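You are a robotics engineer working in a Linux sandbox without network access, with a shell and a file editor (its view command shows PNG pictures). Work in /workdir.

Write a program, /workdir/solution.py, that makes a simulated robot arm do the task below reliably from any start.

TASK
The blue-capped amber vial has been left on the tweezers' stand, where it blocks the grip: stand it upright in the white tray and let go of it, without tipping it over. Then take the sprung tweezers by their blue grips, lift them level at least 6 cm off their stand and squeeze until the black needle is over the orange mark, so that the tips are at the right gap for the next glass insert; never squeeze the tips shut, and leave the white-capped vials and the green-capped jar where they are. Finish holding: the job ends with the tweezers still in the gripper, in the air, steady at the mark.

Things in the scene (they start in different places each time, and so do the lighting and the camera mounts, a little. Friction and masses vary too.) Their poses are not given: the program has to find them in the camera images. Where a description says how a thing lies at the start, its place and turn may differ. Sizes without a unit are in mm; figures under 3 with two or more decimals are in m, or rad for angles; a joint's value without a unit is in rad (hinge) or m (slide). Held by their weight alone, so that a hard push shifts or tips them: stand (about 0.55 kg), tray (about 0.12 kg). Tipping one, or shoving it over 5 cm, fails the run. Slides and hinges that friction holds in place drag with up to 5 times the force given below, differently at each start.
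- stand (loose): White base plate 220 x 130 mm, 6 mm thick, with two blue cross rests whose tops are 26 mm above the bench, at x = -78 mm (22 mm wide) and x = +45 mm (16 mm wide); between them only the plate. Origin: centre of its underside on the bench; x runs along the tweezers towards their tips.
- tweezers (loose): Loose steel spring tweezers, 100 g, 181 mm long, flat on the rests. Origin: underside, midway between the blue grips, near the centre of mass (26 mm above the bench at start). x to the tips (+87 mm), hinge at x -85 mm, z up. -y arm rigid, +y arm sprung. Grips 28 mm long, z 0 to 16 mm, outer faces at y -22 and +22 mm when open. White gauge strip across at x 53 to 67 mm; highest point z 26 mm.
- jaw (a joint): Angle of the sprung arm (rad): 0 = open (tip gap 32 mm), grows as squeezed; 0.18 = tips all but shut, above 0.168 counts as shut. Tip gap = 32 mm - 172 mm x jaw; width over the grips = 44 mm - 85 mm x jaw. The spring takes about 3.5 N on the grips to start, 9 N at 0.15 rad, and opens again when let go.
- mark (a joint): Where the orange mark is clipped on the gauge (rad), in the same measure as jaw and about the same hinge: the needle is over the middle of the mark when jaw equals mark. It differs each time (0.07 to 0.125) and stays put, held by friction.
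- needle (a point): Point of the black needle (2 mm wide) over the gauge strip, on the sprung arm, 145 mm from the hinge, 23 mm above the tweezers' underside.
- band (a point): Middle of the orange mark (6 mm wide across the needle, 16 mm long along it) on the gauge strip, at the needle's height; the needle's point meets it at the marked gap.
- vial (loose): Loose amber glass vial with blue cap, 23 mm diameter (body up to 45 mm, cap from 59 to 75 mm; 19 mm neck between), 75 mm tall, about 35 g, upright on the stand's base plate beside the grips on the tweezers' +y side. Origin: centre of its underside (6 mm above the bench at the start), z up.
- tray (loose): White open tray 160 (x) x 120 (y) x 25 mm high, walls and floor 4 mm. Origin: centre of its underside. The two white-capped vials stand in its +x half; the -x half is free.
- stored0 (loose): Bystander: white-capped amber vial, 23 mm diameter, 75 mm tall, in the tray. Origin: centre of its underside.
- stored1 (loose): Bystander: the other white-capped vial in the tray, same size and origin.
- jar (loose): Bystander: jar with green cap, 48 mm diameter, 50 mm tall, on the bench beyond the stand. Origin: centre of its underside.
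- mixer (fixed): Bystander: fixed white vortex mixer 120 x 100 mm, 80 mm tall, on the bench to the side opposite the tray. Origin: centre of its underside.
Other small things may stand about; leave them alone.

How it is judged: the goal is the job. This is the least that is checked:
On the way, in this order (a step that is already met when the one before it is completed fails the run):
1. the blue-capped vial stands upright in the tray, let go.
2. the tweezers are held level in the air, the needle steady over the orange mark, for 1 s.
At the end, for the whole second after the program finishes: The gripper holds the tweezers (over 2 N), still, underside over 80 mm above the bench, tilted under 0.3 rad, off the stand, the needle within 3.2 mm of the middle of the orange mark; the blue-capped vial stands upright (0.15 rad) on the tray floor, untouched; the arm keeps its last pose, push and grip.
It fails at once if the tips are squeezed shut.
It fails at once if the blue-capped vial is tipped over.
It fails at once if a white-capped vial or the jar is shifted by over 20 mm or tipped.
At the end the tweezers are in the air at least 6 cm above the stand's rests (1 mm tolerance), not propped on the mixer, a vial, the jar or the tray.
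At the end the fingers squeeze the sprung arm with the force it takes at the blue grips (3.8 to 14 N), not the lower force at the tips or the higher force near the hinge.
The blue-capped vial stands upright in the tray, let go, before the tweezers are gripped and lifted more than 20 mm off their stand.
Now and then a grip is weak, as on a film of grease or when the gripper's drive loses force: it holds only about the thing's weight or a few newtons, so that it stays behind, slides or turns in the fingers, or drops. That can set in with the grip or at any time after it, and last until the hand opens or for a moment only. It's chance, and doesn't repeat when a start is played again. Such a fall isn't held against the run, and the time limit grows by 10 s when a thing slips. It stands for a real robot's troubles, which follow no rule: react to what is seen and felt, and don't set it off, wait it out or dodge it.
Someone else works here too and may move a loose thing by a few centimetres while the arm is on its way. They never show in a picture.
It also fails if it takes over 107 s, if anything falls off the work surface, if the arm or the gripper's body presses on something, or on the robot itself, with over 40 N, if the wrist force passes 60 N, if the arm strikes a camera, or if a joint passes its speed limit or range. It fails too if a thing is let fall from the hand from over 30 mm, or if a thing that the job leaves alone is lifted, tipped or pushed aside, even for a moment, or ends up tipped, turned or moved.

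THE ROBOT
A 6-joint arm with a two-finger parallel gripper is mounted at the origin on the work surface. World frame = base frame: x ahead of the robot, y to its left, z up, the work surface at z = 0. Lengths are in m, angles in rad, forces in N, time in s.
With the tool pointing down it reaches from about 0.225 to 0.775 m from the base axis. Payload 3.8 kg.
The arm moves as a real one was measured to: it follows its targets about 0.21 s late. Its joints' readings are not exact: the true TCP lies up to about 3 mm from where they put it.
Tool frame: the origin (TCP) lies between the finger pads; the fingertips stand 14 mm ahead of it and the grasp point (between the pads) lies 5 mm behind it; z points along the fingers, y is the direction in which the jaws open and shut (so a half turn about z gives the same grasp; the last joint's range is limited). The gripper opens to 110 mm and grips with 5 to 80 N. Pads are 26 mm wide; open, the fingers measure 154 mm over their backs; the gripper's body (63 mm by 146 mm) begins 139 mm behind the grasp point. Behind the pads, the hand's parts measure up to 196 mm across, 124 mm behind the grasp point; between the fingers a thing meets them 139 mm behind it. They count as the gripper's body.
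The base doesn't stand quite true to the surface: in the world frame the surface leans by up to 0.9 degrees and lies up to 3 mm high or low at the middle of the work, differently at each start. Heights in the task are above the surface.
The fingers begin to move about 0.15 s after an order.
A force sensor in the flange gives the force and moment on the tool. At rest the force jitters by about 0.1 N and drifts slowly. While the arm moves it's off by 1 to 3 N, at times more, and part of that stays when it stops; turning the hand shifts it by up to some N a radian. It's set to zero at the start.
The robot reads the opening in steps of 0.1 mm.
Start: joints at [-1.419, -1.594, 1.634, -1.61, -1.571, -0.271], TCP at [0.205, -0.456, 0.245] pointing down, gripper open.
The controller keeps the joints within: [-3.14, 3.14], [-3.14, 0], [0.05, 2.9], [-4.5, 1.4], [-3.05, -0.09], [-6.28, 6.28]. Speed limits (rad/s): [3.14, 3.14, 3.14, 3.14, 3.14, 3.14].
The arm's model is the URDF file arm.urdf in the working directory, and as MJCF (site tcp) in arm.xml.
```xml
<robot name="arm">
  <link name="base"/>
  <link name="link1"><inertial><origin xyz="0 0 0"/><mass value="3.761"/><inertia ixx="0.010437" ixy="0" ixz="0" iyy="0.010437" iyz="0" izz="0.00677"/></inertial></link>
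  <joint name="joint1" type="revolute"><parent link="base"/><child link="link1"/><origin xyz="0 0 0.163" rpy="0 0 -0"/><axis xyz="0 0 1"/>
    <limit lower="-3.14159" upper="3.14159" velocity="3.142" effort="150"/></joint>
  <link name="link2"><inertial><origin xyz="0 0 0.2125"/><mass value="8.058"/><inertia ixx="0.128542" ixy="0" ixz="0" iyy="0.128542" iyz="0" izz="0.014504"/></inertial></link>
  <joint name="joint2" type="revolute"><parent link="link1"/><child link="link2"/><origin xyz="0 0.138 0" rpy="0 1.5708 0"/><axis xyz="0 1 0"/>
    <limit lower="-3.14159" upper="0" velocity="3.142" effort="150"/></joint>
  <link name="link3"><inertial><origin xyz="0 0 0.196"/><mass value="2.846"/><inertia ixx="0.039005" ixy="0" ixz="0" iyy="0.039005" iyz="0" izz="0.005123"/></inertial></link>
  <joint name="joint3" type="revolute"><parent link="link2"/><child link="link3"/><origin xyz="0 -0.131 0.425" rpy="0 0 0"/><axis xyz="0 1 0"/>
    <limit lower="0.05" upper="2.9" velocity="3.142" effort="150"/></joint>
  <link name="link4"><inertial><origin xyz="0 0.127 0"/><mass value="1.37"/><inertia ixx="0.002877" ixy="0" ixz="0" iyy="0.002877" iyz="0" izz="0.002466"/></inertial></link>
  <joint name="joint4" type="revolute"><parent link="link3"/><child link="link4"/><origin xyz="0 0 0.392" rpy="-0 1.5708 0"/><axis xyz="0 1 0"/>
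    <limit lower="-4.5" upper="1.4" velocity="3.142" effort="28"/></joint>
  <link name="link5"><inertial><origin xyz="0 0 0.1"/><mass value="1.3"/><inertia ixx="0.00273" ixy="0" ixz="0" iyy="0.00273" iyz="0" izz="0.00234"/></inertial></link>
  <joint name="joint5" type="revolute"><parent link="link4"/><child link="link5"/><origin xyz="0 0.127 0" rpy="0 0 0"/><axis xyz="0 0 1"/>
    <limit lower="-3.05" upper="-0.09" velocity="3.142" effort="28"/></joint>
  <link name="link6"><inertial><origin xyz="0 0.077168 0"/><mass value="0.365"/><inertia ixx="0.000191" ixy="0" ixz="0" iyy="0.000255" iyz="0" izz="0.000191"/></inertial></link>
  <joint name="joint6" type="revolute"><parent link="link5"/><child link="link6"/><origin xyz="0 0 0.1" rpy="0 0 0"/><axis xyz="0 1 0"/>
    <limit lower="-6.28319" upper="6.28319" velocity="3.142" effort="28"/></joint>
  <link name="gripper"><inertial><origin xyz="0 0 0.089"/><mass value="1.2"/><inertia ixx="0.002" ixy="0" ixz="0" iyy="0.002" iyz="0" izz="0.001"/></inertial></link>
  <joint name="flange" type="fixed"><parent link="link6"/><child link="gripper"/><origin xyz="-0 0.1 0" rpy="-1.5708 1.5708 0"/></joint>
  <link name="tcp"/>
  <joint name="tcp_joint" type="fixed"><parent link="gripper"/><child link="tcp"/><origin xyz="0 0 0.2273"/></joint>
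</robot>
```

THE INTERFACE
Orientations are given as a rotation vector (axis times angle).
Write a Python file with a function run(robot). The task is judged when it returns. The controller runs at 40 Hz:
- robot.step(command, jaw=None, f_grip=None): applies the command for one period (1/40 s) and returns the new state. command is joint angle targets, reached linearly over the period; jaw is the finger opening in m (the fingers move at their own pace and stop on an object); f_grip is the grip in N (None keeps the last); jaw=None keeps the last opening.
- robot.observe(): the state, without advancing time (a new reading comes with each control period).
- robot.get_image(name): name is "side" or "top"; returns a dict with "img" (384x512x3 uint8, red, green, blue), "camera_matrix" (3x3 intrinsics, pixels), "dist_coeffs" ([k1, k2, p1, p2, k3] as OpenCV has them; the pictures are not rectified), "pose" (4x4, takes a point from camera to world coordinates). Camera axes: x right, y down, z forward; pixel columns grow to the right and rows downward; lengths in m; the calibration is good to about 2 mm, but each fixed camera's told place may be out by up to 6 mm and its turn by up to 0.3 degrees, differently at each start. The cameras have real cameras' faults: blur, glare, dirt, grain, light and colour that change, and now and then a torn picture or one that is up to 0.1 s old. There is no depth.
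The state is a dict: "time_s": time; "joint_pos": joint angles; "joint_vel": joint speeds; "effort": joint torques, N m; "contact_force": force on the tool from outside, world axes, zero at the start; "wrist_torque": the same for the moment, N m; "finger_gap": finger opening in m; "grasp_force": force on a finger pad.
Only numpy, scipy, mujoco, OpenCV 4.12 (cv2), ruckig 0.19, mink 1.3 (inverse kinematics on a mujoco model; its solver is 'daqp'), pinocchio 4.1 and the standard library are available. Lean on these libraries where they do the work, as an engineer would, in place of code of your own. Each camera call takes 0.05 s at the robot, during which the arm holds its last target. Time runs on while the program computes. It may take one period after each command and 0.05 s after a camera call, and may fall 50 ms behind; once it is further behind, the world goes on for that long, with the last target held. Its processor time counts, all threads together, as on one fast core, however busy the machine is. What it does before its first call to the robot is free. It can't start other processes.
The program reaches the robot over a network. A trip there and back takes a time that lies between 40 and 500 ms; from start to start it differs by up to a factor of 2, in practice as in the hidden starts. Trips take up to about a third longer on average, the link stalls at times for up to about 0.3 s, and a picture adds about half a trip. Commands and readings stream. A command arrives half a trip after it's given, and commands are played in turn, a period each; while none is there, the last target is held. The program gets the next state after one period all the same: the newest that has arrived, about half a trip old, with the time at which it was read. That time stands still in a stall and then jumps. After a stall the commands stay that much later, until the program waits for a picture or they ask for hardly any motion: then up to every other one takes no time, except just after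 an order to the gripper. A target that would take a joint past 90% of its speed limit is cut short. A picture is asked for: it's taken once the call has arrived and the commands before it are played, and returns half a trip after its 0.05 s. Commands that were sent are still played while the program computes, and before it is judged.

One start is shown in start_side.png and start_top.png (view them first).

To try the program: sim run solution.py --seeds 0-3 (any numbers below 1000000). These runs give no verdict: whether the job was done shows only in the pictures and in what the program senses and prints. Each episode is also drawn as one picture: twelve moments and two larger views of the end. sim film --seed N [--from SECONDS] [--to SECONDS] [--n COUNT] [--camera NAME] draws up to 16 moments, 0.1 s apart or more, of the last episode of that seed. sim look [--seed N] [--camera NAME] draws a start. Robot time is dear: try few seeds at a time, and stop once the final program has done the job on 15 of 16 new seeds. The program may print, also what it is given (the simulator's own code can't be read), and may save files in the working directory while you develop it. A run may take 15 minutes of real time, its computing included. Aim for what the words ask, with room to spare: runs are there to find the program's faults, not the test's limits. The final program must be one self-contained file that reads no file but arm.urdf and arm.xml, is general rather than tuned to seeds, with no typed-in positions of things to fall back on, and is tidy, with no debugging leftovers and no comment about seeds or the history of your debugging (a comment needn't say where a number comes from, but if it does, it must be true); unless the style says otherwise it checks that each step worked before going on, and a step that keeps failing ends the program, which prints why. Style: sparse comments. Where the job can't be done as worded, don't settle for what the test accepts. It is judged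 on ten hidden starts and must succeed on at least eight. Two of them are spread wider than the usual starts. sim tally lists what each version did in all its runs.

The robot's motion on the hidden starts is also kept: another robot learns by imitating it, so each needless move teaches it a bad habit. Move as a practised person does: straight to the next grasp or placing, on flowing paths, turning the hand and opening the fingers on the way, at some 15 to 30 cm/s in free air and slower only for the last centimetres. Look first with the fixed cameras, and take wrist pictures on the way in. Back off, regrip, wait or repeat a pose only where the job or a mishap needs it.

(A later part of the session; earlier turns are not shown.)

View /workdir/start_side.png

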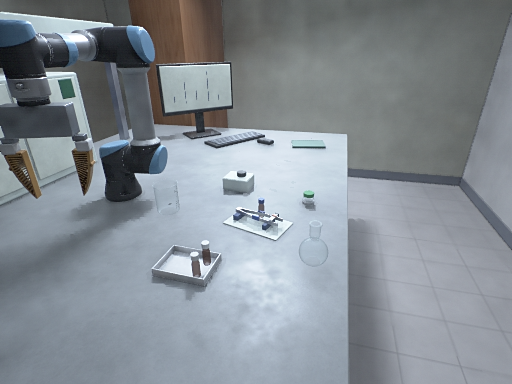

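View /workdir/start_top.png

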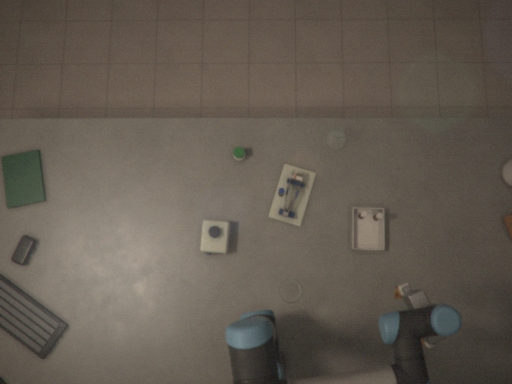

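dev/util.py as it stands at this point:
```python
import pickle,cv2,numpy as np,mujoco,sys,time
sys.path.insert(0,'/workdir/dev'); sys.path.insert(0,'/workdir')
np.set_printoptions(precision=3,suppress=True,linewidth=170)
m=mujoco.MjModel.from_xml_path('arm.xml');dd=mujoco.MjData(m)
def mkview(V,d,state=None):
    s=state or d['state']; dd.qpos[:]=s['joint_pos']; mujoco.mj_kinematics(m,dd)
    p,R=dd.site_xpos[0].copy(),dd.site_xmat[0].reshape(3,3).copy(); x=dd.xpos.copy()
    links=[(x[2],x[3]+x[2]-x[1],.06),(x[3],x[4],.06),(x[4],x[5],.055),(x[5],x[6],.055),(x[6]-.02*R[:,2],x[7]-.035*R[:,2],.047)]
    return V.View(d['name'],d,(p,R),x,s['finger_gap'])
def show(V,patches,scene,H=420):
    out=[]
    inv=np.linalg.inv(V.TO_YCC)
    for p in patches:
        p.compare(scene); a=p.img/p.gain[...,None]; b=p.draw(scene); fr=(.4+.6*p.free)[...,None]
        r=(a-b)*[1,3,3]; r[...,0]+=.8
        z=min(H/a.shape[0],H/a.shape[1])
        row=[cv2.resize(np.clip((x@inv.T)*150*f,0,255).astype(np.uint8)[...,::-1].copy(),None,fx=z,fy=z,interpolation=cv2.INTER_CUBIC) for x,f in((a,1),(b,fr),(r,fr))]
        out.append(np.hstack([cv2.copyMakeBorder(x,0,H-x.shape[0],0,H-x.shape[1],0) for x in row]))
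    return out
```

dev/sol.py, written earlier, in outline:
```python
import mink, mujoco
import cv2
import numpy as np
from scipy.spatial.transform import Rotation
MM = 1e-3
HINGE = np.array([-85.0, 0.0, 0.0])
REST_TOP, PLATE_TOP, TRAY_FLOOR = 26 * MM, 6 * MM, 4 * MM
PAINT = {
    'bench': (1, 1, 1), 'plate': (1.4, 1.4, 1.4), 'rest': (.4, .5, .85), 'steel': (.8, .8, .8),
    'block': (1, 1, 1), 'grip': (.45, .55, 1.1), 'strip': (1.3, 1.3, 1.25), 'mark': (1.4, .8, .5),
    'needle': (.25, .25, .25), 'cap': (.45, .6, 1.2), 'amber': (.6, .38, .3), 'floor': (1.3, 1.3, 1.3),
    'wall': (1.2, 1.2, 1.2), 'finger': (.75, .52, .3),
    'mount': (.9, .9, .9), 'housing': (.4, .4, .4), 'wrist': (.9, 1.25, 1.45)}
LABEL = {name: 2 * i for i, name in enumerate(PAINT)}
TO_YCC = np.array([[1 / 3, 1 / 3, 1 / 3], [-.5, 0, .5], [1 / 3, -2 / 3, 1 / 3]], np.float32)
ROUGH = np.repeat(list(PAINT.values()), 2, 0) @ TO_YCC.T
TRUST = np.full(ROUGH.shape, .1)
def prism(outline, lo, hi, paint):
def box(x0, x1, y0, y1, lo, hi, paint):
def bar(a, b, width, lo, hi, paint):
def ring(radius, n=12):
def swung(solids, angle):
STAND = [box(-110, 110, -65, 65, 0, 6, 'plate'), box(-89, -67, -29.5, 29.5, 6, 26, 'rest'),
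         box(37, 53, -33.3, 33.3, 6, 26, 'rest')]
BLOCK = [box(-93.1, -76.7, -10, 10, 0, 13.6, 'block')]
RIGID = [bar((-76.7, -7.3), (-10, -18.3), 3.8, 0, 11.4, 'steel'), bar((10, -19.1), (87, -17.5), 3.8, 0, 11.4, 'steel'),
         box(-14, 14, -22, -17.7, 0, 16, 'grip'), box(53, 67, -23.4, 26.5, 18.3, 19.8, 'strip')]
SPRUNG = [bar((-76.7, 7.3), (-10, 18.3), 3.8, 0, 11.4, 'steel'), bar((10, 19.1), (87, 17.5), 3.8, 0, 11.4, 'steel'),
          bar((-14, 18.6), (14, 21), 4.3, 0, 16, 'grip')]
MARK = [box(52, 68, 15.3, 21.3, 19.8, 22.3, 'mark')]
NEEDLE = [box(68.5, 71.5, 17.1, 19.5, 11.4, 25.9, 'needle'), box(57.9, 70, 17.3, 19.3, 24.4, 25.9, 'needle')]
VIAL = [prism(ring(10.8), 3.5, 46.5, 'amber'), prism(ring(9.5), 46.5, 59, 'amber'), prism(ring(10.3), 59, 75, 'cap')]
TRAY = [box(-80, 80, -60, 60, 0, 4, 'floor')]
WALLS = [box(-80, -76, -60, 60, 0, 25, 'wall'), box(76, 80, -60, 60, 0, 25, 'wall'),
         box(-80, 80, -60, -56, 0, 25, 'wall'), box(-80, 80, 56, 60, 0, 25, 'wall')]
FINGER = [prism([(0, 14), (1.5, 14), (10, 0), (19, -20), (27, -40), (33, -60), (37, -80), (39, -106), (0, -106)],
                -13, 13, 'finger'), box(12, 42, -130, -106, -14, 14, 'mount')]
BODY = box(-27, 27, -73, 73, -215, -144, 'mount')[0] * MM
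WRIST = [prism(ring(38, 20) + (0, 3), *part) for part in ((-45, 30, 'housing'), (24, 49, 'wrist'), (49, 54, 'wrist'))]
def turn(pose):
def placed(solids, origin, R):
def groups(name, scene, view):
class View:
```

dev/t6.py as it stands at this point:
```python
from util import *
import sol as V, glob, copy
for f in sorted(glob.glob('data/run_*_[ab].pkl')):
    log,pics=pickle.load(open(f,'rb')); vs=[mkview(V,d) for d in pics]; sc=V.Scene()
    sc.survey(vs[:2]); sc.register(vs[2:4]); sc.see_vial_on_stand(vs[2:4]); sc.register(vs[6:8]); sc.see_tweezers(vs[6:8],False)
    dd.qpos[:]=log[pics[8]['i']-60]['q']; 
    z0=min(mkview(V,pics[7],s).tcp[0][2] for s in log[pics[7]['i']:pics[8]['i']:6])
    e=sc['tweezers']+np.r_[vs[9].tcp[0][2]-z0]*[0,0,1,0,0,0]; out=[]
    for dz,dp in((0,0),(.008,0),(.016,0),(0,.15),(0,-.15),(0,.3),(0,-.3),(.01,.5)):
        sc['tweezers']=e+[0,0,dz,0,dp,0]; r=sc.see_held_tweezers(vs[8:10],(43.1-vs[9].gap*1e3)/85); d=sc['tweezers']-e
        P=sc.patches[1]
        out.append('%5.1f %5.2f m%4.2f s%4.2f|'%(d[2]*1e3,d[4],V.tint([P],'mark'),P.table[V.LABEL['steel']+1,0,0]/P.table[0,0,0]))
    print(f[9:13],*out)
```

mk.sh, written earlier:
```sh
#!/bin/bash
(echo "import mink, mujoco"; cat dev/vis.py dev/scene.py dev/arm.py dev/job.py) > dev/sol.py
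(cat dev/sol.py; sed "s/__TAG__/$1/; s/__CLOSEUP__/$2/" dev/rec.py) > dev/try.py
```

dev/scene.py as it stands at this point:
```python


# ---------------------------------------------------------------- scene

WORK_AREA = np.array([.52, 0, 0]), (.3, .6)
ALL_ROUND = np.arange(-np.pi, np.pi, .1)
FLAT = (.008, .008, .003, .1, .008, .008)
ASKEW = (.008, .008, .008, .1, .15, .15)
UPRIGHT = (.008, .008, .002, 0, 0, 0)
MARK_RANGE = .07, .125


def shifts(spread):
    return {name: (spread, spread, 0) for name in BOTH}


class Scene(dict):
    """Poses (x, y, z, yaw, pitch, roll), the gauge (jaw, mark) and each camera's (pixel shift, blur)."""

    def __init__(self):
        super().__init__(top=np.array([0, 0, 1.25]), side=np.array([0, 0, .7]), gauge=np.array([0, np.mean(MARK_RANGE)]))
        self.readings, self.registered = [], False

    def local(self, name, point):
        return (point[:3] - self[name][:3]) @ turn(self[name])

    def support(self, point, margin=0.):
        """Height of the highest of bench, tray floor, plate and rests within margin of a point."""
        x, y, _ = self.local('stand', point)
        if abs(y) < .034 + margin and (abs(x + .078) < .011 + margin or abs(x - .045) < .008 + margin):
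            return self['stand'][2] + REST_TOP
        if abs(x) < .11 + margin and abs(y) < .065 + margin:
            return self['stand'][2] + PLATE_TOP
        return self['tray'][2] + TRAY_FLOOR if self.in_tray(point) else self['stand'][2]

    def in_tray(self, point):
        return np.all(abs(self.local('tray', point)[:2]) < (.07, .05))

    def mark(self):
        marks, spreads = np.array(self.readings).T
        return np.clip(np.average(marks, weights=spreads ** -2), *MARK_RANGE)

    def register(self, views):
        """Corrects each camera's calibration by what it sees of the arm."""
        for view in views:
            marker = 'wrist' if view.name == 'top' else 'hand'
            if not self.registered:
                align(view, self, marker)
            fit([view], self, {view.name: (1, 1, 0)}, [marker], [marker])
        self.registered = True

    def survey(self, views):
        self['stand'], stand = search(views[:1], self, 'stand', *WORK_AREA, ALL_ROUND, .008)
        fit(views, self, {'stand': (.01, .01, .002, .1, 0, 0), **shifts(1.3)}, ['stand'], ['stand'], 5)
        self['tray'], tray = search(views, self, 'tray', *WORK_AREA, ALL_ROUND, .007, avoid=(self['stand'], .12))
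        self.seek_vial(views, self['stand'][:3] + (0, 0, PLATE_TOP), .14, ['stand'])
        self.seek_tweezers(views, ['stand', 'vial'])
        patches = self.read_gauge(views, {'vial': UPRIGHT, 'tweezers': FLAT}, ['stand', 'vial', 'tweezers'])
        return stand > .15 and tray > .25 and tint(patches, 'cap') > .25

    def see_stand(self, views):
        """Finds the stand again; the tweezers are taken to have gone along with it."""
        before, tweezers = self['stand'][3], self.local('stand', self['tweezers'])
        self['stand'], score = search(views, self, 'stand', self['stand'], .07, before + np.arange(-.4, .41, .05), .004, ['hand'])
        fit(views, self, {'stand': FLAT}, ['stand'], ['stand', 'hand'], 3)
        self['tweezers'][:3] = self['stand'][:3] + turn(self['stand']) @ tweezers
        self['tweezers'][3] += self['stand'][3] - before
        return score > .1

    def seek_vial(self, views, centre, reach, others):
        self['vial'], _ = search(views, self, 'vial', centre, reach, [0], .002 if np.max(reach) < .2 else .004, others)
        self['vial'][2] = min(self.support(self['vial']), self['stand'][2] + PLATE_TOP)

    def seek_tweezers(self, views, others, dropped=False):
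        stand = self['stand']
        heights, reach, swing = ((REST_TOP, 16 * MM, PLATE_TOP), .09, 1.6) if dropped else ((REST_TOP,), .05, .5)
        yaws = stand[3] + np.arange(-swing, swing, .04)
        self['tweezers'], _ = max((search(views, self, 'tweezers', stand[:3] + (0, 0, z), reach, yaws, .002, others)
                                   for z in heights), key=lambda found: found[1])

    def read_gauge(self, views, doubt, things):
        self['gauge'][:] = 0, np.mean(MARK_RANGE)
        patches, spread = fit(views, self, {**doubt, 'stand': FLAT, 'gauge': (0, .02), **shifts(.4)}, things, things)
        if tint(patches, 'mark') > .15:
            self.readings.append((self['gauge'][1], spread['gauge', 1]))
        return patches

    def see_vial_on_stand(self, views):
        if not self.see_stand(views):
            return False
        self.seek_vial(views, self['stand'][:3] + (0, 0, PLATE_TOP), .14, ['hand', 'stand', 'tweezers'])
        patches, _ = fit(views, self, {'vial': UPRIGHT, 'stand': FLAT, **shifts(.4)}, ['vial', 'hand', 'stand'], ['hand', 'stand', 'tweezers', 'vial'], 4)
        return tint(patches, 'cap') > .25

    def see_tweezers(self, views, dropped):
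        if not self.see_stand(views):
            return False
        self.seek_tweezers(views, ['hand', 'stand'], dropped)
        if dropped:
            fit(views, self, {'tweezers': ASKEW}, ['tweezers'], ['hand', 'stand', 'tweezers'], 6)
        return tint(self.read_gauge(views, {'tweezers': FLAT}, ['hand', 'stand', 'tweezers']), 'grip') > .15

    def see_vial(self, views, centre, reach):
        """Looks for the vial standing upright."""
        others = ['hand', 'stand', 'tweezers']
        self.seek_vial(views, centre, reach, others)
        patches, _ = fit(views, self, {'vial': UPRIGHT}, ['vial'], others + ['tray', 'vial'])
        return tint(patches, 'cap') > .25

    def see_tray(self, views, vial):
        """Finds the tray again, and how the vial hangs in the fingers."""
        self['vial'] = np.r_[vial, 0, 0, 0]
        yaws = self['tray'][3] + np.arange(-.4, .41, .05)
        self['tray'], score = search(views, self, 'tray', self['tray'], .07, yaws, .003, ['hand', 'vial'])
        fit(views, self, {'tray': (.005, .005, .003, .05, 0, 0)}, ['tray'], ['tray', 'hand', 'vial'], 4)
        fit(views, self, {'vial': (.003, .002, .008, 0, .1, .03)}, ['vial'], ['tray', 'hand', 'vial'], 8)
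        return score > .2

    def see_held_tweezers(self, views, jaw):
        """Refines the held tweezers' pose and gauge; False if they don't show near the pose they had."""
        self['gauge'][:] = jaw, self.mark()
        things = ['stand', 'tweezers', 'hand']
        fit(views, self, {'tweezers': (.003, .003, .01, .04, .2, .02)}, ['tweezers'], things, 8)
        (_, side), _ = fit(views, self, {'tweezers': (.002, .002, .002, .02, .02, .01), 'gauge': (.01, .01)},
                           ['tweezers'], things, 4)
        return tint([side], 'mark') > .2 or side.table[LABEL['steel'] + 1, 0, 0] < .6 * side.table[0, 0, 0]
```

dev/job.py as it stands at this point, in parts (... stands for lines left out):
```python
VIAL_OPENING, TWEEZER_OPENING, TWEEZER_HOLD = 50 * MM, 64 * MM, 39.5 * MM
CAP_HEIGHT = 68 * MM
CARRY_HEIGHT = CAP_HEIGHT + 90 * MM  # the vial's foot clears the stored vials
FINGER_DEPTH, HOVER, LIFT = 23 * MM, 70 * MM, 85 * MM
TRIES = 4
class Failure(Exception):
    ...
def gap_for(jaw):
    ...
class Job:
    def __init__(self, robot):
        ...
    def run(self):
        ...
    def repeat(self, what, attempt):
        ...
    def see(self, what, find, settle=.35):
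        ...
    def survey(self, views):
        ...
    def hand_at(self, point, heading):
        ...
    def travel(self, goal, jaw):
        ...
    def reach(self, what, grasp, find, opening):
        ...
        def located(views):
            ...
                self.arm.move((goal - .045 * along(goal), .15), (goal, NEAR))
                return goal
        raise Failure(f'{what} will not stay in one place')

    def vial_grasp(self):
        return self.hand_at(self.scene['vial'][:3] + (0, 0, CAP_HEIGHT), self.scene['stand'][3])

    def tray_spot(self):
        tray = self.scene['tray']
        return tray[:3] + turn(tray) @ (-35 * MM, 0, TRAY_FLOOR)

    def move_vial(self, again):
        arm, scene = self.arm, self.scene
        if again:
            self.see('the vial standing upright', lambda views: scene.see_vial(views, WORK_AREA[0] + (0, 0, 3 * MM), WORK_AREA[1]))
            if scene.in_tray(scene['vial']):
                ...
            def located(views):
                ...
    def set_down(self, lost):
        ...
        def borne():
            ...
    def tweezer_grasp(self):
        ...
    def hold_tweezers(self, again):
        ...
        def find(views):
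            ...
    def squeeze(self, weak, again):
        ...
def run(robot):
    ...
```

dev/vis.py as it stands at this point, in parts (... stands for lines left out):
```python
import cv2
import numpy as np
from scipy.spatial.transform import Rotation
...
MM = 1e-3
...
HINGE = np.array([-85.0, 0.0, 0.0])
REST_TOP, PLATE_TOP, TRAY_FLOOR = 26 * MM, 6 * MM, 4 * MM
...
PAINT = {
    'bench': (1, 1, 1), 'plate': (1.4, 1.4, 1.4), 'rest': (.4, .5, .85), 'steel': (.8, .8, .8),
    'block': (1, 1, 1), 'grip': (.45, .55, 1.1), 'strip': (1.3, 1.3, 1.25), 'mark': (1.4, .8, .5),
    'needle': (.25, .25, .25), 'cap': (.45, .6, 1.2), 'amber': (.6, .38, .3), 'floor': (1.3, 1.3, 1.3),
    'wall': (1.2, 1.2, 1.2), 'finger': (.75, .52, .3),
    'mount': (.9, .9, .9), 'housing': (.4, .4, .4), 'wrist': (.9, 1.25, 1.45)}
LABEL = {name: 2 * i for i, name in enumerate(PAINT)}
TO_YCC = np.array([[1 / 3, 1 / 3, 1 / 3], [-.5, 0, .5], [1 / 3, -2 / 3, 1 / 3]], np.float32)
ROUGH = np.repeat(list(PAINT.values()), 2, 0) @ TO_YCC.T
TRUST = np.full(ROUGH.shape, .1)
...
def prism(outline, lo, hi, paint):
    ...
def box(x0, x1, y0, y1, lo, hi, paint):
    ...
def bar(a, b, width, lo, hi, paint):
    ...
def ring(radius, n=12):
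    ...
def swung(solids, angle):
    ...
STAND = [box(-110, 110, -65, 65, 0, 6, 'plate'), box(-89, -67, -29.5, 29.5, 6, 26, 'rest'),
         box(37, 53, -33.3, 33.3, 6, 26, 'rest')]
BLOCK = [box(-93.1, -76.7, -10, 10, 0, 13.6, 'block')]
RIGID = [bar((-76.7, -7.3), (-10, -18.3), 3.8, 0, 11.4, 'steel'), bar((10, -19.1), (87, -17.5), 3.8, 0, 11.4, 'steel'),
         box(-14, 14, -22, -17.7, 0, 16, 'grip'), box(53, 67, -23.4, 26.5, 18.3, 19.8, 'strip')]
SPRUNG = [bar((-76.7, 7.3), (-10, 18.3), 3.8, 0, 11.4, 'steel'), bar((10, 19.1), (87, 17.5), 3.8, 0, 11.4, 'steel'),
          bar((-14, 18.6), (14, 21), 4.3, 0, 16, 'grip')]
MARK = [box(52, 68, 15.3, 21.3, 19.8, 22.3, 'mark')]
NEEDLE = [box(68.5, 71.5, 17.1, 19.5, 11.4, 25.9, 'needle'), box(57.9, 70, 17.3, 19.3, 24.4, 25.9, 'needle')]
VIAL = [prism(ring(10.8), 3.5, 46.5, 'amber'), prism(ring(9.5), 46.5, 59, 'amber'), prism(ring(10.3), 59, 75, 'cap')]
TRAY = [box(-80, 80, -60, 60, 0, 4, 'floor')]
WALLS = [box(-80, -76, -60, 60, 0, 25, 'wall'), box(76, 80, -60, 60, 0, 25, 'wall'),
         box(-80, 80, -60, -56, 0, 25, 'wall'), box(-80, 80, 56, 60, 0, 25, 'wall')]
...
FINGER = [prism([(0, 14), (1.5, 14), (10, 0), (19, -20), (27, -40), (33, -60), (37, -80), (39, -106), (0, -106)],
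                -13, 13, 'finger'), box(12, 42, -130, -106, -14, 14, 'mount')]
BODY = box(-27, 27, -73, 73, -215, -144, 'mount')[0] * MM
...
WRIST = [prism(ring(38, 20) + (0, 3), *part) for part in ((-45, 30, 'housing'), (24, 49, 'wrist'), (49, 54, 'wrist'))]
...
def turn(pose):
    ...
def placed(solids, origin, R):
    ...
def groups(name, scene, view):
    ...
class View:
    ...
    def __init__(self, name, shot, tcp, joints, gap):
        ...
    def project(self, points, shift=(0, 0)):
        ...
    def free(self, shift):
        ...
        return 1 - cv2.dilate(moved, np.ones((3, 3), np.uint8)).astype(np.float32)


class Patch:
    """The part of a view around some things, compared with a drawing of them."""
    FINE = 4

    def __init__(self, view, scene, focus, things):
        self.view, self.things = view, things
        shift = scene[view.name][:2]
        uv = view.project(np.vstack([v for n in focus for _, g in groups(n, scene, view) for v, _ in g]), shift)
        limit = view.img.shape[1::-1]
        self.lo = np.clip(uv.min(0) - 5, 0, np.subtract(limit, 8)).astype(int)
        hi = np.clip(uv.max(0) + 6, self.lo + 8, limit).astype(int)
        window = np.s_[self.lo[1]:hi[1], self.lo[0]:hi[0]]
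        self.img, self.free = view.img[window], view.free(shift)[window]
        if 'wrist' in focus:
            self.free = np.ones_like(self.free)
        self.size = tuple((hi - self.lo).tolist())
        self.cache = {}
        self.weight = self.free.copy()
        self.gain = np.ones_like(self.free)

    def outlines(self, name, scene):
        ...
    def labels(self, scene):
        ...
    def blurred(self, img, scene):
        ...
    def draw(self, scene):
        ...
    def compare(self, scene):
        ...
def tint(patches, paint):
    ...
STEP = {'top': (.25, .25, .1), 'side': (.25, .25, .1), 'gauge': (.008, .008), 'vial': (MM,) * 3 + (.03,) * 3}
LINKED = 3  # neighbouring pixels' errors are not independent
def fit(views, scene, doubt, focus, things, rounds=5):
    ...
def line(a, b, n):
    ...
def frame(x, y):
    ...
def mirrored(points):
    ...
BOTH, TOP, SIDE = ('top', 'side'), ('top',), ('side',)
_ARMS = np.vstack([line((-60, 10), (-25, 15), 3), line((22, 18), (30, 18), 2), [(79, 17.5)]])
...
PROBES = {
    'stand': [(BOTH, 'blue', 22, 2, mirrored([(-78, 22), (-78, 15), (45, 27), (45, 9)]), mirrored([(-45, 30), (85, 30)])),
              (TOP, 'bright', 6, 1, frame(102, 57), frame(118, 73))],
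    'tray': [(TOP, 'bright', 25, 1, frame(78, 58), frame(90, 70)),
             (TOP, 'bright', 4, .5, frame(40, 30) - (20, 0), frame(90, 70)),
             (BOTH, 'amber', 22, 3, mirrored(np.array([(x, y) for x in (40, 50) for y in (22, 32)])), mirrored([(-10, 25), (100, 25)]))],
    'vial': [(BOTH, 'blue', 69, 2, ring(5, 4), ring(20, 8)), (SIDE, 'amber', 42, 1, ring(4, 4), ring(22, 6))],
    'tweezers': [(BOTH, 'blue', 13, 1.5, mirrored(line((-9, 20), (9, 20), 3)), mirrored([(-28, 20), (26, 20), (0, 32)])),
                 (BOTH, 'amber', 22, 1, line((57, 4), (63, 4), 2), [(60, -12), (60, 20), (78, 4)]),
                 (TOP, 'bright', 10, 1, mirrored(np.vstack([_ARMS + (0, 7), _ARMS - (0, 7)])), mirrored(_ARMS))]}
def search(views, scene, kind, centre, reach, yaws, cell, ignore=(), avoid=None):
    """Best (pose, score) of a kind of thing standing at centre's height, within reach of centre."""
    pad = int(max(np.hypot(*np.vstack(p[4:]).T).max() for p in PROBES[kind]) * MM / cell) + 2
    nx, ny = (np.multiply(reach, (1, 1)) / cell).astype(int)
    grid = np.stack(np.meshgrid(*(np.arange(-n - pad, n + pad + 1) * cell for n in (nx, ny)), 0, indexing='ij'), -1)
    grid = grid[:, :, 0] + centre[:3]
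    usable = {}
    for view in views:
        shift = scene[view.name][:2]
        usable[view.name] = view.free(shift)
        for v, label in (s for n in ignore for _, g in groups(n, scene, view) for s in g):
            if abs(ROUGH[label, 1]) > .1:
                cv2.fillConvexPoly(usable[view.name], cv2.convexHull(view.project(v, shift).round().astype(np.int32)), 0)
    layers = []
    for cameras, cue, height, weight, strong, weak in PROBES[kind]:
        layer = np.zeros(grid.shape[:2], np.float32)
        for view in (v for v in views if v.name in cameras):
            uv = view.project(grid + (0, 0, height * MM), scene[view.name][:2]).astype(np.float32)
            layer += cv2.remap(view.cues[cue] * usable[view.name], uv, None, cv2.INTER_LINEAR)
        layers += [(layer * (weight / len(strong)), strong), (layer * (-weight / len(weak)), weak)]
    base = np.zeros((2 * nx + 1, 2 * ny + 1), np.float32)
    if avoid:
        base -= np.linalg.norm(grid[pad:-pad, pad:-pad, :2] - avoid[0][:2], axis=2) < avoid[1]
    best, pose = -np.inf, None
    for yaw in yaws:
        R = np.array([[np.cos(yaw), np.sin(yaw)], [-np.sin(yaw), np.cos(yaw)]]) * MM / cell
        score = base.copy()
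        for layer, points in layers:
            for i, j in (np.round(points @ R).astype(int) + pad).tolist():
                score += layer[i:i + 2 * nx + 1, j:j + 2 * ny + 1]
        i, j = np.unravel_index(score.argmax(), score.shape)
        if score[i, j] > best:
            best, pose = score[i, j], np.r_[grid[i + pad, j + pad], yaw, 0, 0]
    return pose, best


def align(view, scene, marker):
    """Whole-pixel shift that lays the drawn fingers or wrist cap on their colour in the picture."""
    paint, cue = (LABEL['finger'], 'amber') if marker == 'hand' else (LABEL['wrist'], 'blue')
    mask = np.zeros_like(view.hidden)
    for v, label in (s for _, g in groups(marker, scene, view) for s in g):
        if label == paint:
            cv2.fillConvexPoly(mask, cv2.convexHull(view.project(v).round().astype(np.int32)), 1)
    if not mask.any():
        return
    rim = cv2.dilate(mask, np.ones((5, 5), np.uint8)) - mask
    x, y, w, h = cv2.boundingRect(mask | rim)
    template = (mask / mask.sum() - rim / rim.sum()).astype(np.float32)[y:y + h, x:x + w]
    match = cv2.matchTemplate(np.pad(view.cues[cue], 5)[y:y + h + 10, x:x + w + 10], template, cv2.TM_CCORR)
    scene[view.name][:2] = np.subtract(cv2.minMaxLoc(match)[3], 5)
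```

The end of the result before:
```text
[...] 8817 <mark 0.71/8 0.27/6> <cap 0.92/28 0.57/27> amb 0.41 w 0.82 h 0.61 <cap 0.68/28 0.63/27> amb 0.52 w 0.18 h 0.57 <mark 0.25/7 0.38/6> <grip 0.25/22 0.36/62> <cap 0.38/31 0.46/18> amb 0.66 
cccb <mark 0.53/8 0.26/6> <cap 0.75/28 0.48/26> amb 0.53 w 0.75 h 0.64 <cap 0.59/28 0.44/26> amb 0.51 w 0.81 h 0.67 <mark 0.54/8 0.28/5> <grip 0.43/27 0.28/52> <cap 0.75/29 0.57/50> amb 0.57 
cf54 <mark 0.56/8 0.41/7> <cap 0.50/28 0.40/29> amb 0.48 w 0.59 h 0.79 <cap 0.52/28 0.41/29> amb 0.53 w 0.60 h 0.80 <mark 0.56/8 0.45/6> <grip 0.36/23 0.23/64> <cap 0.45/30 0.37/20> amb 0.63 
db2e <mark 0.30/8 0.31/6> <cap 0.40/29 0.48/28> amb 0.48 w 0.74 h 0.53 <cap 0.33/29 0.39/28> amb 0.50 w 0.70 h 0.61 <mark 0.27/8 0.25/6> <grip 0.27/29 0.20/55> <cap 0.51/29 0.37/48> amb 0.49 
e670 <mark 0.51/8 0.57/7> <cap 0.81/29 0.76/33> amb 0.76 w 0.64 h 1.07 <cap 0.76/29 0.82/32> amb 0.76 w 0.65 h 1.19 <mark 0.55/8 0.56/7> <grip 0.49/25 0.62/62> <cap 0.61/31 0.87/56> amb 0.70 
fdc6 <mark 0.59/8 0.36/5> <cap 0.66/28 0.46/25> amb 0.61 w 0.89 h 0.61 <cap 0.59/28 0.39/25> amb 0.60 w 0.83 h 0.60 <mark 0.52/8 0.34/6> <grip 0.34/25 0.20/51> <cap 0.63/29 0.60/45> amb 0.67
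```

```bash
cd /workdir; cat > dev/t8.py <<'E'
from util import *
import sol as V, glob
from sol import *
old=V.PROBES['tray']
pair=mirrored(np.array([(x, y) for x in (42, 50) for y in (26, 34)]))
new=[(TOP, 'bright', 25, 1, frame(78, 58), frame(90, 70)),
     (TOP, 'bright', 4, .3, frame(40, 30) - (20, 0), frame(90, 70)),
     (TOP, 'amber', 12, 4, pair, mirrored([(10, 30), (46, 0), (95, 30), (46, 75)])),
     (SIDE, 'amber', 36, 4, pair, mirrored([(-10, 25), (100, 25)]))]
D=[]
for f in sorted(glob.glob('data/run_*_[abc].pkl')):
    log,pics=pickle.load(open(f,'rb')); vs=[mkview(V,d) for d in pics[:2]]; sc=V.Scene(); sc.survey(vs); D.append((f,vs,sc))
for f,vs,sc in D:
    o=[]
    for P in(old,new):
        V.PROBES['tray']=P
        tr,s=V.search(vs,sc,'tray',*V.WORK_AREA,V.ALL_ROUND,.007,avoid=(sc['stand'],.12))
        wrong=V.search(vs,sc,'tray',*V.WORK_AREA,[a for a in V.ALL_ROUND if abs(a)>.6],.007,avoid=(sc['stand'],.12))[1]
        o.append('%.2f wrong %.2f'%(s,wrong))
    st=V.search(vs[:1],sc,'stand',*V.WORK_AREA,V.ALL_ROUND,.008); w=V.search(vs[:1],sc,'stand',*V.WORK_AREA,[a for a in V.ALL_ROUND if abs(a-st[0][3])>.5],.008)[1]
    print(f[9:13],o,tr[:4],'stand %.2f %.2f'%(st[1],w))
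log,pics=pickle.load(open('data/explore1.pkl','rb')); d0=pics[0]; o=[]
for f in sorted(glob.glob('lk/top*')):
    v=mkview(V,dict(d0,img=cv2.imread(f)[...,::-1].copy())); sc=V.Scene()
    st,s1=V.search([v],sc,'stand',*V.WORK_AREA,V.ALL_ROUND,.008); tr,s2=V.search([v],sc,'tray',*V.WORK_AREA,V.ALL_ROUND,.007,avoid=(st,.12))
    if abs(tr[3])>.3 or abs(st[3])>1.1: print(f,s2,tr,st)
E
export OMP_NUM_THREADS=1 OPENBLAS_NUM_THREADS=1; python dev/t8.py
```

```text
01f4 ['0.68 wrong 0.44', '0.68 wrong 0.49'] [ 0.611  0.329  0.    -0.042] stand 0.47 0.26
2272 ['0.61 wrong 0.42', '0.68 wrong 0.52'] [ 0.576 -0.266  0.     0.058] stand 0.54 0.28
28a5 ['0.64 wrong 0.53', '0.64 wrong 0.52'] [0.618 0.28  0.    0.158] stand 0.30 0.17
30db ['0.45 wrong 0.37', '0.43 wrong 0.37'] [0.436 0.336 0.    0.058] stand 0.53 0.31
41ae ['0.62 wrong 0.40', '0.68 wrong 0.57'] [ 0.471  0.224  0.    -0.042] stand 0.53 0.33
431e ['0.49 wrong 0.33', '0.48 wrong 0.38'] [ 0.632 -0.224  0.     0.058] stand 0.51 0.32
55f6 ['0.83 wrong 0.61', '0.87 wrong 0.75'] [ 0.576  0.364  0.    -0.042] stand 0.54 0.30
55fd ['0.66 wrong 0.47', '0.74 wrong 0.57'] [ 0.583 -0.308  0.    -0.042] stand 0.46 0.24
562d ['0.57 wrong 0.37', '0.58 wrong 0.42'] [0.457 0.301 0.    0.058] stand 0.58 0.32
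618b ['0.84 wrong 0.60', '0.89 wrong 0.68'] [ 0.625  0.343  0.    -0.042] stand 0.51 0.32
62b2 ['0.59 wrong 0.38', '0.69 wrong 0.51'] [ 0.534 -0.357  0.     0.158] stand 0.56 0.35
8817 ['0.73 wrong 0.50', '0.61 wrong 0.49'] [ 0.555  0.406  0.    -0.042] stand 0.52 0.29
cccb ['0.71 wrong 0.45', '0.77 wrong 0.51'] [ 0.674 -0.259  0.     0.058] stand 0.58 0.36
cf54 ['0.69 wrong 0.48', '0.76 wrong 0.59'] [0.618 0.336 0.    0.058] stand 0.41 0.26
db2e ['0.63 wrong 0.40', '0.69 wrong 0.47'] [ 0.499 -0.259  0.    -0.042] stand 0.40 0.22
e670 ['0.61 wrong 0.44', '0.71 wrong 0.60'] [ 0.52  -0.329  0.    -0.042] stand 0.48 0.28
fdc6 ['0.64 wrong 0.42', '0.72 wrong 0.57'] [ 0.59  -0.217  0.    -0.042] stand 0.54 0.31
lk/top_41.png 0.27078333 [0.611 0.371 0.    1.458 0.    0.   ] [0.632 0.136 0.    0.358 0.    0.   ]
lk/top_56.png 0.36610052 [ 0.233 -0.511  0.     1.558  0.     0.   ] [ 0.52  -0.032  0.     0.358  0.     0.   ]
lk/top_x23.png 0.34849453 [ 0.233 -0.392  0.    -1.842  0.     0.   ] [ 0.52  -0.032  0.    -0.342  0.     0.   ]
```

```bash
cd /workdir; python - <<'E'
s=open('dev/vis.py').read()
i=s.index("def tint("); j=s.index("STEP = {")
s=s[:i]+'''def tints(patches, paint):
    """How strongly a paint shows its colour in each patch where it is in sight (about 0.5 if it is there)."""
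    faces = slice(LABEL[paint], LABEL[paint] + 2)
    return [p.area[faces] @ p.table[faces, 0, 1] / (p.area[faces].sum() + 3) / ROUGH[faces][0, 1]
            for p in patches if p.area[faces].sum() > 3]


def shows(patches, paint, least=.15):
    return max(tints(patches, paint), default=0) > least


'''+s[j:]
open('dev/vis.py','w').write(s)

s=open('dev/scene.py').read()
i=s.index("    def register(")
s=s[:i]+'''    def register(self, views):
        """Corrects each camera's calibration by what it sees of the arm."""
        for view in views:
            marker, paint = ('wrist', 'wrist') if view.name == 'top' else ('hand', 'finger')
            before = self[view.name].copy()
            if view.name not in self.registered:
                align(view, self, marker, paint)
            if shows(fit([view], self, {view.name: (1, 1, 0)}, [marker], [marker])[0], paint, .2):
                self.registered.add(view.name)
            else:
                self[view.name] = before

    def seek_vial(self, views, centre, reach, others):
        self['vial'], _ = search(views, self, 'vial', centre, reach, [0], .002 if np.max(reach) < .2 else .004, others)
        self['vial'][2] = self.support(self['vial'], rests=False)

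    def seek_tweezers(self, views, others, dropped=False):
        stand = self['stand']
        heights, reach, swing = ((REST_TOP, 16 * MM, PLATE_TOP), .09, 1.6) if dropped else ((REST_TOP,), .05, .5)
        yaws = stand[3] + np.arange(-swing, swing, .04)
        self['tweezers'], _ = max((search(views, self, 'tweezers', stand[:3] + (0, 0, z), reach, yaws, .002, others)
                                   for z in heights), key=lambda found: found[1])

    def read_gauge(self, views, doubt, things):
        self['gauge'][:] = 0, np.mean(MARK_RANGE)
        patches, spread = fit(views, self, {**doubt, 'stand': FLAT, 'gauge': (0, .02), **shifts(.4)}, things, things)
        if shows(patches, 'mark'):
            self.readings.append((self['gauge'][1], spread['gauge', 1]))
        return patches

    def survey(self, views):
        self['stand'], stand = search(views[:1], self, 'stand', *WORK_AREA, ALL_ROUND, .008)
        fit(views, self, {'stand': (.01, .01, .002, .1, 0, 0), **shifts(1.3)}, ['stand'], ['stand'])
        rough, _ = search(views, self, 'tray', *WORK_AREA, ALL_ROUND, .007, ['hand'], avoid=self['stand'])
        self['tray'], tray = search(views, self, 'tray', rough, .07, ALL_ROUND, .003, ['hand'])
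        self.seek_vial(views, self['stand'][:3] + (0, 0, PLATE_TOP), .14, ['stand'])
        self.seek_tweezers(views, ['stand', 'vial'])
        patches = self.read_gauge(views, {'vial': UPRIGHT, 'tweezers': FLAT}, ['stand', 'vial', 'tweezers'])
        return stand > .15 and tray > .25 and upright(patches)

    def see_stand(self, views):
        """Finds the stand again; the tweezers are taken to have gone along with it."""
        yaw, tweezers = self['stand'][3], self.local('stand', self['tweezers'])
        self['stand'], score = search(views, self, 'stand', self['stand'], .07, yaw + NEARBY_TURNS, .004, ['hand'])
        fit(views, self, {'stand': FLAT}, ['stand'], ['stand', 'hand'], 3)
        self['tweezers'][:3] = self['stand'][:3] + turn(self['stand']) @ tweezers
        self['tweezers'][3] += self['stand'][3] - yaw
        return score > .1

    def see_vial_on_stand(self, views):
        others = ['hand', 'stand', 'tweezers']
        if not self.see_stand(views):
            return False
        self.seek_vial(views, self['stand'][:3] + (0, 0, PLATE_TOP), .14, others)
        doubt = {'vial': UPRIGHT, 'stand': FLAT, **shifts(.4)}
        return upright(fit(views, self, doubt, ['vial', 'hand', 'stand'], others + ['vial'], 4)[0])

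    def see_vial(self, views, centre, reach):
        others = ['hand', 'stand', 'tweezers']
        self.seek_vial(views, centre, reach, others)
        return upright(fit(views, self, {'vial': UPRIGHT}, ['vial'], others + ['tray', 'vial'])[0])

    def see_tray(self, views):
        others = ['hand', 'vial']
        self['tray'], score = search(views, self, 'tray', self['tray'], .07, self['tray'][3] + NEARBY_TURNS, .003, others)
        fit(views, self, {'tray': (.005, .005, .003, .05, 0, 0)}, ['tray'], others + ['tray'], 4)
        return score > .2

    def see_held_vial(self, views):
        fit(views, self, {'vial': (.003, .002, .008, 0, .1, .03)}, ['vial'], ['tray', 'hand', 'vial'], 8)

    def see_vial_in_tray(self, views):
        if not self.see_vial(views, self.tray_spot(), .06):
            return False
        return self.in_tray(self['vial']) or self.see_tray(views) and self.in_tray(self['vial'])

    def see_tweezers(self, views, dropped):
        things = ['hand', 'stand', 'tweezers']
        if not self.see_stand(views):
            return False
        self.seek_tweezers(views, things[:2], dropped)
        if dropped:
            return shows(fit(views, self, {'tweezers': ASKEW}, ['tweezers'], things, 10)[0], 'grip')
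        return shows(self.read_gauge(views, {'tweezers': FLAT}, things), 'grip')

    def see_held_tweezers(self, views, jaw):
        """Finds how the tweezers lie in the fingers and reads the needle; False if the mark doesn't show."""
        self['gauge'][:] = jaw, self.mark()
        things = ['stand', 'tweezers', 'hand']
        side = Patch(views[1], self, ['tweezers'], things, margin=14)
        slips = [np.array([0, 0, -drop, 0, pitch, 0]) for drop in (0, .011, .022) for pitch in (0, -.2, .2, -.4, .4)]
        scores = [side.contrast({**self, 'tweezers': self['tweezers'] + slip}) for slip in slips]
        if max(scores) > 1.5 * scores[0]:
            self['tweezers'] += slips[np.argmax(scores)]
        fit(views, self, {'tweezers': (.003, .003, .01, .04, .2, .02)}, ['tweezers'], things, 8)
        doubt = {'tweezers': (.002, .002, .002, .02, .02, .01), 'gauge': (.01, .01)}
        return shows(fit(views, self, doubt, ['tweezers'], things, 4)[0], 'mark', .1)
'''
s=s.replace("[], False","[], set()")
s=s.replace("""class Scene(dict)""",'''def upright(patches):
    """The vial's cap shows at its standing height in every picture that has it in sight."""
    return shows(patches, 'cap') and min(tints(patches, 'cap')) > .07


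class Scene(dict)''')
s=s.replace("FLAT = (","NEARBY_TURNS = np.arange(-.4, .41, .05)\nFLAT = (",1)
s=s.replace("def support(self, point, margin=0.):","def support(self, point, margin=0., rests=True):").replace("        if abs(y) < .034","        if rests and abs(y) < .034")
s=s.replace("""    def mark(self):""","""    def tray_spot(self):
        return self['tray'][:3] + turn(self['tray']) @ (-35 * MM, 0, TRAY_FLOOR)

    def mark(self):""")
open('dev/scene.py','w').write(s)

s=open('dev/vis.py').read()
s=s.replace("def align(view, scene, marker):","def align(view, scene, marker, paint):")
s=s.replace("""    paint, cue = (LABEL['finger'], 'amber') if marker == 'hand' else (LABEL['wrist'], 'blue')
""","""    cue = view.cues['blue' if ROUGH[LABEL[paint], 1] > 0 else 'amber']
""").replace("if label == paint:","if label == LABEL[paint]:").replace("np.pad(view.cues[cue], 5)","np.pad(cue, 5)")
s=s.replace("""    if avoid:
        base -= np.linalg.norm(grid[pad:-pad, pad:-pad, :2] - avoid[0][:2], axis=2) < avoid[1]""","""    if avoid is not None:
        base -= np.linalg.norm(grid[pad:-pad, pad:-pad, :2] - avoid[:2], axis=2) < .12""")
s=s.replace("def __init__(self, view, scene, focus, things):","def __init__(self, view, scene, focus, things, margin=5):").replace("uv.min(0) - 5","uv.min(0) - margin").replace("uv.max(0) + 6","uv.max(0) + margin + 1")
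s=s.replace('''

def tints(''','''
    def contrast(self, scene):
        """How much the tweezers' parts, drawn at the scene's pose, stand out from what is around them."""
        self.weight, self.gain = self.free.copy(), np.ones_like(self.free)
        self.compare(scene)
        faces = [LABEL[paint] + i for paint in ('steel', 'block', 'strip', 'mark') for i in (0, 1)]
        area = self.area[faces]
        return area ** 3 / (area + 3) ** 2 @ ((self.table[faces, 0] - self.table[0, 0]) ** 2 @ (1, 9, 0))


def tints(''')
open('dev/vis.py','w').write(s)
E
dev/mk.sh d False
cat > dev/t6.py <<'E'
from util import *
import sol as V, glob, copy
for f in sorted(glob.glob('data/run_*_[abc].pkl')):
    log,pics=pickle.load(open(f,'rb')); vs=[mkview(V,d) for d in pics]; sc=V.Scene()
    a=sc.survey(vs[:2]); sc.register(vs[2:4]); b=sc.see_vial_on_stand(vs[2:4]); sc.register(vs[6:8]); c=sc.see_tweezers(vs[6:8],False); d_=sc.see_vial_in_tray(vs[6:8])
    z0=min(mkview(V,pics[7],s).tcp[0][2] for s in log[pics[7]['i']:pics[8]['i']:6])
    e=sc['tweezers']+np.r_[V.turn(sc['tweezers'])[:,1]*.004+[0,0,vs[9].tcp[0][2]-z0],.03,0,0]; out=[]
    for dz,dp in((0,0),(.008,0),(.016,0),(0,.15),(0,.3),(0,-.3),(.01,.45)):
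        t=time.time();sc['tweezers']=e+[0,0,dz,0,dp,0]; r=sc.see_held_tweezers(vs[8:10],(43.1-vs[9].gap*1e3)/85); d=sc['tweezers']-e
        out.append('%5.1f %5.2f %d|'%(d[2]*1e3,d[4],r))
    print(f[9:13],a,b,c,d_,'%.2f'%sc['tray'][3],*out,'%.2f'%(time.time()-t))
log,pics=pickle.load(open('data/explore1.pkl','rb')); d0=pics[0]; o=[]
for f in sorted(glob.glob('lk/top*')):
    v=mkview(V,dict(d0,img=cv2.imread(f)[...,::-1].copy())); sc=V.Scene(); r=sc.survey([v])
    if abs(sc['tray'][3])>.3 or not r: print(f,r,sc['tray'])
E
export OMP_NUM_THREADS=1 OPENBLAS_NUM_THREADS=1; python dev/t6.py
```

```text
01f4 True True True True 0.06  -0.2 -0.01 1|   6.8  0.03 1|  -0.2 -0.01 1|  -5.7 -0.04 1|  -6.1 -0.03 1|  -6.1 -0.03 1|  -5.9  0.01 1| 0.32
2272 True True True True 0.06   0.8 -0.00 1|  -9.7 -0.20 1|   4.5  0.08 1|  -9.2 -0.20 1|   3.0  0.26 1|  -2.3 -0.23 1|   7.8  0.10 1| 0.31
28a5 True True True True 0.06   0.2 -0.05 1|   8.1  0.10 1|   6.2  0.07 1|   0.7 -0.03 1|   0.3 -0.05 1|   2.3 -0.01 1|   9.1  0.72 1| 0.49
30db True True True True 0.06  -0.6 -0.01 1|   7.6  0.08 1|  12.8 -0.05 1|  -1.2 -0.01 1|  -1.4 -0.02 1| -14.9 -0.72 1|   7.8  0.08 1| 0.43
41ae True True True True -0.04  -0.5 -0.00 1|  -0.5 -0.00 1|  -3.9  0.00 1|  -6.5 -0.06 1|  -8.4  0.07 1|  -8.4  0.07 1|  -7.4  0.03 1| 0.41
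431e True True True True 0.06   0.7  0.01 1|  -8.7 -0.00 1|   0.5  0.00 1|  -6.2 -0.03 1|  -5.2 -0.07 1|  -5.2 -0.07 1|  -8.4  0.01 1| 0.36
55f6 True True True True -0.04  -0.9 -0.03 1|   1.2  0.02 1|  13.3 -0.35 1| -11.2 -0.20 1| -18.0  0.72 1|   2.0 -0.58 1|   6.5  0.33 1| 0.43
55fd True True True True -0.04   1.6 -0.01 1|   1.4 -0.01 1|   0.6 -0.01 1|  -3.3 -0.01 1|  -3.0 -0.02 1|  -3.0 -0.02 1|   1.5 -0.00 1| 0.27
562d True True True True 0.06  -2.2 -0.01 1|  -2.2 -0.01 1|  -2.5 -0.01 1|  -3.2 -0.02 1|  -2.2 -0.01 1|  -2.2 -0.01 1|  -2.2 -0.01 1| 0.52
618b True True True True -0.04   0.9 -0.01 1|   7.5  0.04 1|  10.0 -0.04 1|   4.4  0.06 1|   2.1  0.24 1| -19.4 -0.01 1|   0.7  0.19 1| 0.59
62b2 True True True True 0.06   0.2 -0.01 1|   0.1 -0.01 1|  -0.2 -0.01 1|  -7.9 -0.02 1|  -4.2 -0.02 1|  -4.2 -0.02 1|   0.1 -0.01 1| 0.26
8817 True True True True -0.04   1.8  0.01 1|   1.6  0.00 1|  -1.5 -0.01 1|  -4.9 -0.01 1|  -3.9  0.04 1|  -3.9  0.04 1|   1.7  0.01 1| 0.47
cccb True True True True 0.06   0.7  0.00 1|   0.5  0.00 1|   0.3 -0.00 1|   0.7  0.00 1|  -2.7 -0.05 1|  -2.7 -0.05 1|   0.7  0.00 1| 0.41
cf54 True True True True 0.06   0.3 -0.02 1|   0.7 -0.03 1|  -2.0 -0.03 1|  -5.5 -0.03 1|  -5.1 -0.03 1|  -5.1 -0.03 1|  -6.0  0.00 1| 0.37
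db2e True True True True -0.04   0.1 -0.00 1|   5.4  0.09 1|  10.3  0.18 1|   0.0 -0.00 1|   0.0 -0.01 1|   0.0 -0.01 1|   6.6  0.11 1| 0.40
e670 True True True True -0.04  -1.9 -0.03 1|  -2.0 -0.03 1|  -0.2 -0.01 1|  -1.9 -0.03 1|  -2.4 -0.04 1|  -2.4 -0.04 1|   3.6  0.05 1| 0.31
fdc6 True True True True 0.06  -1.0 -0.01 1|  -0.7 -0.01 1|  -0.0 -0.00 1|  -3.9 -0.03 1|  -3.1 -0.04 1|  -3.1 -0.04 1|  -0.5 -0.01 1| 0.32
lk/top_41.png True [0.622 0.437 0.    1.458 0.    0.   ]
lk/top_55.png True [0.597 0.43  0.    1.458 0.    0.   ]
lk/top_56.png True [ 0.559 -0.347  0.    -1.542  0.     0.   ]
lk/top_57.png True [0.467 0.381 0.    1.458 0.    0.   ]
```

```bash
cd /workdir; cat > dev/t9.py <<'E'
from util import *
import sol as V
log,pics=pickle.load(open('data/explore1.pkl','rb')); d0=pics[0]; o=[]
for n in (41,55,56,57):
    v=mkview(V,dict(d0,img=cv2.imread(f'lk/top_{n}.png')[...,::-1].copy())); sc=V.Scene(); sc.survey([v])
    im=cv2.imread(f'lk/top_{n}.png'); b=cv2.cvtColor(np.uint8(128+400*v.cues['bright']),8); a=cv2.cvtColor(np.uint8(40+1400*v.cues['amber']),8)
    row=[]
    for x in (im,b,a):
        x=cv2.resize(x[150:280,100:400],None,fx=2,fy=2)
        cv2.polylines(x,[np.int32((v.project(V.groups('tray',sc,v)[0][1][0][0][:4])-(100,150))*2)],True,(0,255,0)); row.append(x)
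    o.append(np.hstack(row))
cv2.imwrite('/tmp/a.png',np.vstack(o))
E
python dev/t9.py
```

View /tmp/a.png

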